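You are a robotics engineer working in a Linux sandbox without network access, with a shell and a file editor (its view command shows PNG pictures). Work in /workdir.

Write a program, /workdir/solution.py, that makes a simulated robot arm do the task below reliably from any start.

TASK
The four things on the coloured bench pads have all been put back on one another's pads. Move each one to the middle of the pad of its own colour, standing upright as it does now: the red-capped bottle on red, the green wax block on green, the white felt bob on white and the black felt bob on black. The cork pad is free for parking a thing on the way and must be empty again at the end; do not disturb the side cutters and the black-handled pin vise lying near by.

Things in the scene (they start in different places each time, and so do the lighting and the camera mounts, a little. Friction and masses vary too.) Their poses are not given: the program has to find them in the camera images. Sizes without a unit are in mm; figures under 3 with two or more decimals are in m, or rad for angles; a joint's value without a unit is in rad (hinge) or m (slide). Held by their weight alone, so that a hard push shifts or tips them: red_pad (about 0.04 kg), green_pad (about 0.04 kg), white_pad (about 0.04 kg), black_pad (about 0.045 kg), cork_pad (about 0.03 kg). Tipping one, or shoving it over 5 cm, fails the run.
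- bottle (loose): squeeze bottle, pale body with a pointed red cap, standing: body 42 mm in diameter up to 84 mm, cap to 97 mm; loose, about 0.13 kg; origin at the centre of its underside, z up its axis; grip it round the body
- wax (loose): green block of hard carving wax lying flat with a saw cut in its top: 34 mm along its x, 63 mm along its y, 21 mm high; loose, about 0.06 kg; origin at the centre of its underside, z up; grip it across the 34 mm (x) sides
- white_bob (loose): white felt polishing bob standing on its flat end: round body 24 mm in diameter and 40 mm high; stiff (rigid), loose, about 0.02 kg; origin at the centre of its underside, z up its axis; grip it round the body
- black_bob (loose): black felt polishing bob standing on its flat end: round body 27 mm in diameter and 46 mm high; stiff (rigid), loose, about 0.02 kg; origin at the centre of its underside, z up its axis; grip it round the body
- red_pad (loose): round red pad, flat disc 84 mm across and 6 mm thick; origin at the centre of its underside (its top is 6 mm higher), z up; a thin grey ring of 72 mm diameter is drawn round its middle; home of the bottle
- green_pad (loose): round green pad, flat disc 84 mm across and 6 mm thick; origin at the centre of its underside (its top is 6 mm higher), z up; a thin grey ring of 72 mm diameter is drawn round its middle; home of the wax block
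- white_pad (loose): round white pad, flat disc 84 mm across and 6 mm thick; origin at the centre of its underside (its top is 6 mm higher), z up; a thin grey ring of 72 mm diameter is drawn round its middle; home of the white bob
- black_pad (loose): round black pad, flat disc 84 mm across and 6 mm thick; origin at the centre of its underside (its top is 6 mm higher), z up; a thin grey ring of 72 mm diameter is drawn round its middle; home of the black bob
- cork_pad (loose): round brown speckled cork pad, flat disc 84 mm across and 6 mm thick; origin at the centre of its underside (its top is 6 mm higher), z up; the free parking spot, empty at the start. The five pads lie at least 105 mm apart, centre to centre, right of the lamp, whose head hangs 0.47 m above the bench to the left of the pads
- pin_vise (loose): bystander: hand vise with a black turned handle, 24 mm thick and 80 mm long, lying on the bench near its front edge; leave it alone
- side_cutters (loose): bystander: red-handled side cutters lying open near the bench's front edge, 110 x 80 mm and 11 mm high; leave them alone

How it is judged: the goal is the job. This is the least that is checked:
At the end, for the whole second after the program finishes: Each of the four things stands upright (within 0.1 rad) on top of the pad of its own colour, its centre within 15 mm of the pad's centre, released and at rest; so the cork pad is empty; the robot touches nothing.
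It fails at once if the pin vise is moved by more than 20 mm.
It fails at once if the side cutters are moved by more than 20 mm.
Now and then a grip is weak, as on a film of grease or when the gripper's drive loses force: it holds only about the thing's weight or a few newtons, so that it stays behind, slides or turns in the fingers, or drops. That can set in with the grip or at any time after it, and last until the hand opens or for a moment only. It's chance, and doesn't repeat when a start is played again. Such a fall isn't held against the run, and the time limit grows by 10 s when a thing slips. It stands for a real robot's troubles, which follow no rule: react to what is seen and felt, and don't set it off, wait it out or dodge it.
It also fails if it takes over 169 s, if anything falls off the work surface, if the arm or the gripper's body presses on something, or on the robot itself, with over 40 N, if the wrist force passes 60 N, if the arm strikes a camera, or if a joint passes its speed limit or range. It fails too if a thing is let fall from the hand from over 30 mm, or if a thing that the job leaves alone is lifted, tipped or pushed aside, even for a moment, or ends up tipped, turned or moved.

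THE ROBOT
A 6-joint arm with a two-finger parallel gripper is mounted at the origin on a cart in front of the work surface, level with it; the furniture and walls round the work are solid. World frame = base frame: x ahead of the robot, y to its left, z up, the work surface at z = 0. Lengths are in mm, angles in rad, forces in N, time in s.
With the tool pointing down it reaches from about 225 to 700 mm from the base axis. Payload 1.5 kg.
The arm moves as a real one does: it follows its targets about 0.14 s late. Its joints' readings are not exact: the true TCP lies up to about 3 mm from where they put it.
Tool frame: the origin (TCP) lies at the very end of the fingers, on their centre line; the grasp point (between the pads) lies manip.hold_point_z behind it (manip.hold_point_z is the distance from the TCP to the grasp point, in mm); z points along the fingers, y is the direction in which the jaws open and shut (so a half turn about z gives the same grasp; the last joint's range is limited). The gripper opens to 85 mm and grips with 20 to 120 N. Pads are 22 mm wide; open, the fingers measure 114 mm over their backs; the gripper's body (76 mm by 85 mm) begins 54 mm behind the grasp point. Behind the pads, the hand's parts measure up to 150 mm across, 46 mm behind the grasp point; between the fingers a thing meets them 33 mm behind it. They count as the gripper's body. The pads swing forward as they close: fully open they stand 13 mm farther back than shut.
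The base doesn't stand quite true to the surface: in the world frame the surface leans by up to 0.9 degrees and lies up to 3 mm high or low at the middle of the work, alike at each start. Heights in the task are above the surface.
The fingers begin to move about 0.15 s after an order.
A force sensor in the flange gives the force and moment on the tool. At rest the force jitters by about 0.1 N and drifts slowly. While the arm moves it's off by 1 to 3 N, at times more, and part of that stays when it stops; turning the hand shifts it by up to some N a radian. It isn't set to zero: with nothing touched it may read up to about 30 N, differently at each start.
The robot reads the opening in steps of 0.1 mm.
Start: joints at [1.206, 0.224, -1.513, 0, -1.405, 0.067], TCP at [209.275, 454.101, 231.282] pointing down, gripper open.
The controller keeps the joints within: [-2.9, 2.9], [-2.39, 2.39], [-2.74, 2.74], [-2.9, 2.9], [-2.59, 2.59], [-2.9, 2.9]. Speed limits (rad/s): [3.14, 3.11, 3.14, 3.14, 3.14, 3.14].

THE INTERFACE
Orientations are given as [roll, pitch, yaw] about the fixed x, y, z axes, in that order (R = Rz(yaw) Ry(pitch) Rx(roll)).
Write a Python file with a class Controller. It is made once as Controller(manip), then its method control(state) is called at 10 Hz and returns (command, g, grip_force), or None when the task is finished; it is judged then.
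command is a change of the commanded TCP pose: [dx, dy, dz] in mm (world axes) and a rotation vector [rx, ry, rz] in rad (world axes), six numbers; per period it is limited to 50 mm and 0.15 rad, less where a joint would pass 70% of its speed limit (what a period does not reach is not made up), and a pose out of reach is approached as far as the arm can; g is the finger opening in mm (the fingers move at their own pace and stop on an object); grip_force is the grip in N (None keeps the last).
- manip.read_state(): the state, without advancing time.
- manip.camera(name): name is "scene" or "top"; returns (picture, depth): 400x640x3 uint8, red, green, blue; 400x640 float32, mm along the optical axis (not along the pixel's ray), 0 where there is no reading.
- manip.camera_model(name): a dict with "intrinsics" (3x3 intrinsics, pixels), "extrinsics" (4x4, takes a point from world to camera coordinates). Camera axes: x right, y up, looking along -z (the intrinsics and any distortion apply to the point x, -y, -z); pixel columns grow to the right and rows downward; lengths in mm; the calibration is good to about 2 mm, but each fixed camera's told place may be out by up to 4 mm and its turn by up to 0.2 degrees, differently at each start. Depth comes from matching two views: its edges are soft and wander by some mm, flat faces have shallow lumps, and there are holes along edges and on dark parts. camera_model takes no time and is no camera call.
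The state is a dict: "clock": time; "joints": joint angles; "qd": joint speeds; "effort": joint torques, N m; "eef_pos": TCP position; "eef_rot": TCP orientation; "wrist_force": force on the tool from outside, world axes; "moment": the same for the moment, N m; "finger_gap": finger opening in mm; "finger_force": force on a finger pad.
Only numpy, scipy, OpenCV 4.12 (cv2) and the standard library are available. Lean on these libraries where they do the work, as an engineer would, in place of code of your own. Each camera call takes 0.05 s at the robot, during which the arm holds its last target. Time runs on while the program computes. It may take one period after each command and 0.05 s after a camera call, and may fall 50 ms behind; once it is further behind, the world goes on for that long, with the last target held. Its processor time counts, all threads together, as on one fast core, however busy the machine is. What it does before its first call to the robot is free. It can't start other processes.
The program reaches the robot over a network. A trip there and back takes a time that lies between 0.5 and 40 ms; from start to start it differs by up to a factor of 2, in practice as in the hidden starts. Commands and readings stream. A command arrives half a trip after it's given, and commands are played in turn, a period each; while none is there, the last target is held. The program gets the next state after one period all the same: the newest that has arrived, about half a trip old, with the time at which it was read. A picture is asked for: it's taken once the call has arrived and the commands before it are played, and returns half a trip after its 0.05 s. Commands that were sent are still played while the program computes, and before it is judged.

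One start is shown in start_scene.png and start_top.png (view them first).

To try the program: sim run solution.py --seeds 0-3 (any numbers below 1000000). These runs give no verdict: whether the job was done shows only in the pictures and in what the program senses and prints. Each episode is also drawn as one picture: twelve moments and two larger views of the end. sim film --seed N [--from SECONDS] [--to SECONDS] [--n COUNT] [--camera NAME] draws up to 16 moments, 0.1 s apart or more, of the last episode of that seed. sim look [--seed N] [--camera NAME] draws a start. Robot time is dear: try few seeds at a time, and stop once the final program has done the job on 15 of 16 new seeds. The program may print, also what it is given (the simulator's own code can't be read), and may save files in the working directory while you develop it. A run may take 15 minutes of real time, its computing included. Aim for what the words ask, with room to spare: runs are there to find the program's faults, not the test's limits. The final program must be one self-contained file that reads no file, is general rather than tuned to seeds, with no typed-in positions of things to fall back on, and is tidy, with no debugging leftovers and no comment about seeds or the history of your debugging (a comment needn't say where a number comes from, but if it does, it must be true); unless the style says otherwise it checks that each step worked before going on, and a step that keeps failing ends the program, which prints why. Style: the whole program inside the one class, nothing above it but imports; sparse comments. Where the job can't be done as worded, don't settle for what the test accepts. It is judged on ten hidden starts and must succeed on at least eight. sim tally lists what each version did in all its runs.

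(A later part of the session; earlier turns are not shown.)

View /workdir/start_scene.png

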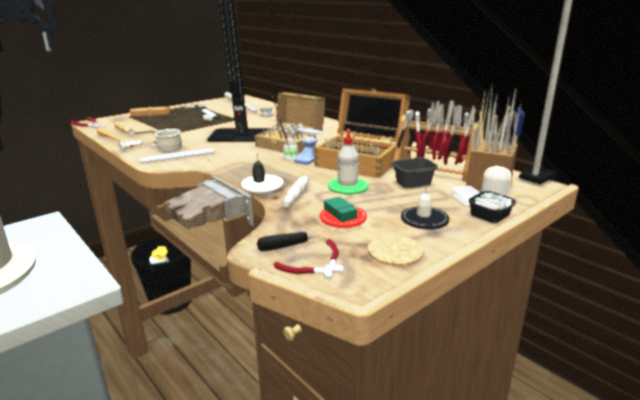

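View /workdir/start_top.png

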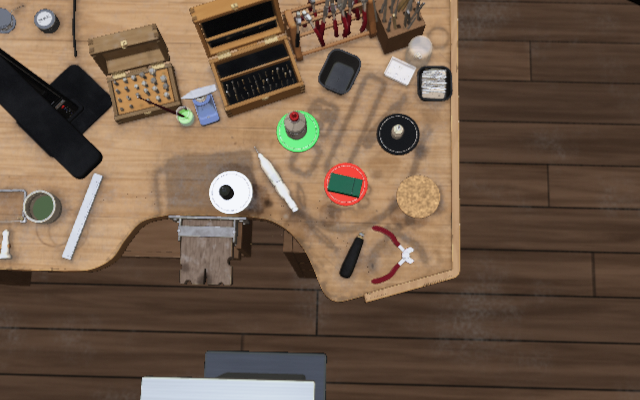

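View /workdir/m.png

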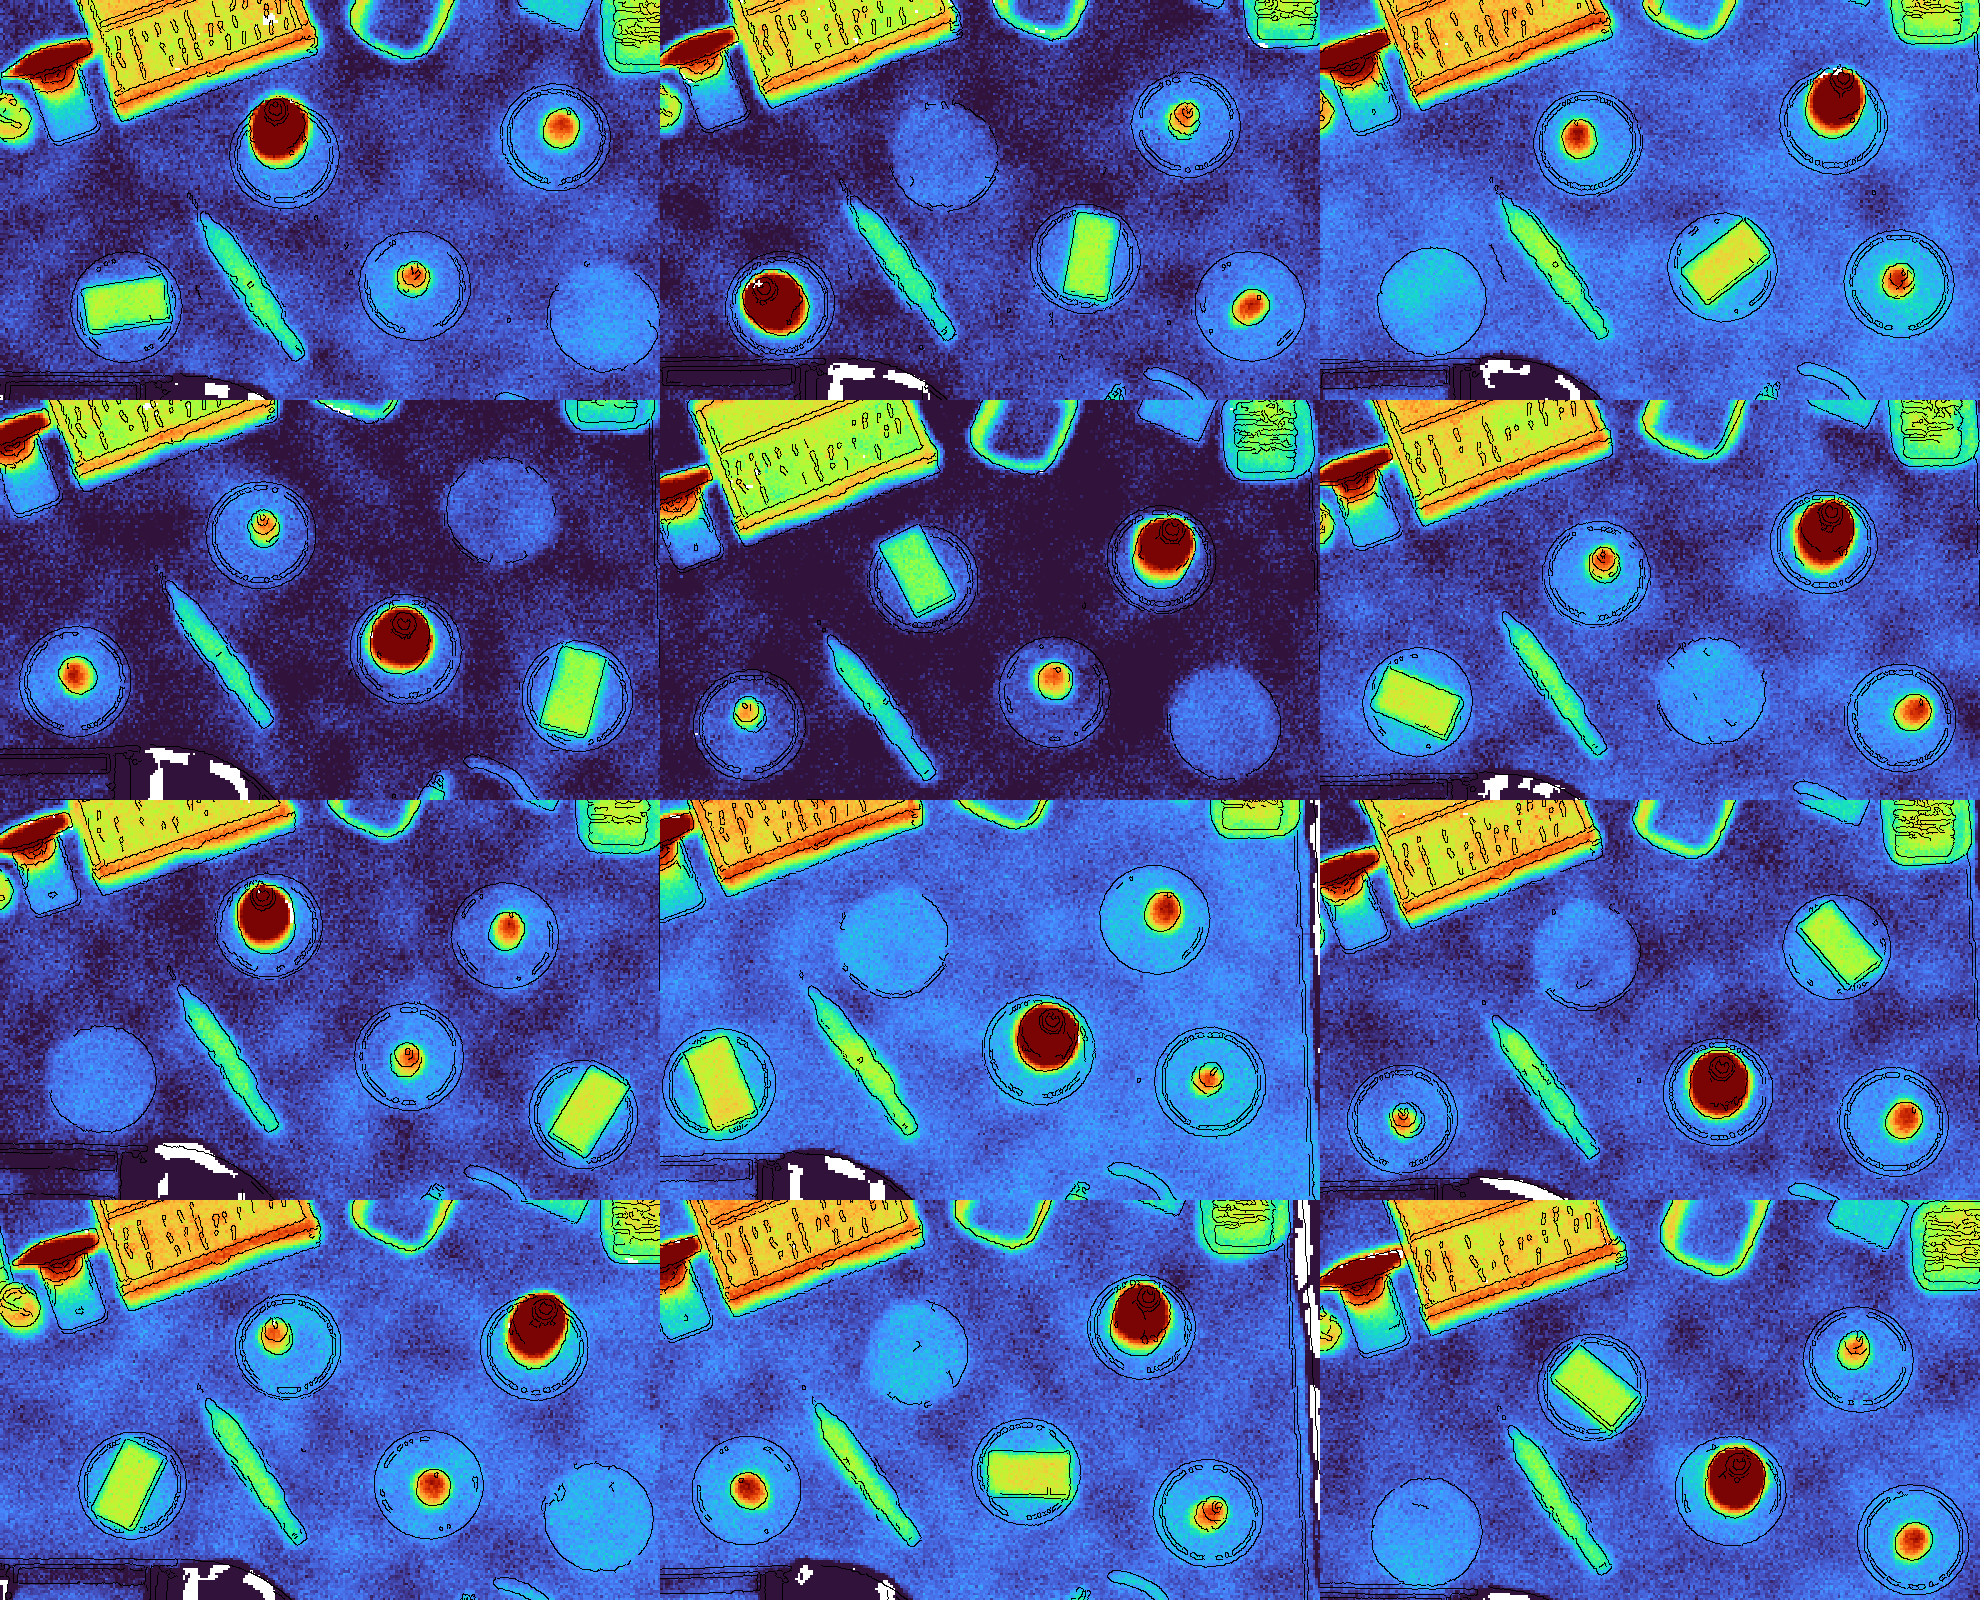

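```bash
cd /workdir; sed -i 's/return r$/return 1,r[1]/' off.py; OMP_NUM_THREADS=1 python3 off.py
```

View /workdir/m.png

```text
0 4.02 0.63 [0.87, 0.7, 0.73, 0.78, 0.87, 0.69, 0.72, 0.78] [[0.1, 0.1], [0.0, -0.0], [0.1, -0.1], [0.1, -0.2]] 4
1 1.85 0.52 [0.84, 0.74, 0.61, 0.83, 0.85, 0.76, 0.63, 0.82] [[0.1, 0.1], [-0.0, -0.0], [-0.1, 0.0], [-0.0, 0.2]] 4
2 3.58 0.56 [0.56, 0.84, 0.7, 0.86, 0.55, 0.84, 0.71, 0.88] [[0.1, 0.1], [-0.1, -0.0], [-0.0, 0.1], [-0.1, 0.0]] 4
3 1.9 0.62 [0.82, 0.98, 0.77, 0.73, 0.82, 0.99, 0.77, 0.71] [[-0.2, -0.1], [0.1, -0.0], [0.1, -0.2], [-0.0, 0.1]] 4
4 2.77 0.63 [0.72, 0.85, 0.73, 0.51, 0.72, 0.82, 0.71, 0.54] [[0.0, 0.0], [0.2, 0.1], [0.0, -0.3], [0.2, 0.0]] 4
5 2.03 1.11 [0.79, -0.29, 0.7, -0.81, 0.8, -0.27, 0.71, -0.7] [[-0.1, -0.1], [0.0, 0.3], [-0.2, -0.1], [136.2, -599.9]] 3
6 2.31 1.02 [0.69, 0.92, 0.58, 0.84, 0.68, 0.94, 0.58, 0.83] [[0.0, 0.1], [-0.1, 0.1], [0.1, 0.0], [0.1, 0.1]] 4
7 1.44 0.61 [0.84, 0.84, 0.7, 0.24, 0.83, 0.84, 0.71, 0.23] [[0.0, 0.1], [0.0, 0.0], [-0.0, -0.0], [0.2, -0.0]] 4
8 1.35 0.63 [0.87, -0.59, 0.75, -0.79, 0.86, -0.58, 0.76, -0.74] [[-0.0, -0.0], [0.2, -0.1], [-0.0, 0.0], [156.3, 266.0]] 3
9 2.65 0.68 [0.79, 0.68, 0.71, 0.68, 0.78, 0.68, 0.71, 0.68] [[-0.0, -0.0], [0.0, 0.0], [0.1, 0.0], [-0.1, -0.1]] 4
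10 3.19 0.57 [0.71, 0.84, 0.75, 0.79, 0.72, 0.84, 0.75, 0.79] [[-0.1, -0.0], [0.0, 0.0], [-0.1, 0.0], [-0.0, 0.1]] 4
11 1.29 0.56 [0.62, 0.76, 0.66, 0.55, 0.62, 0.76, 0.66, 0.54] [[0.1, 0.0], [-0.0, 0.0], [0.1, 0.1], [0.0, -0.1]] 4
```

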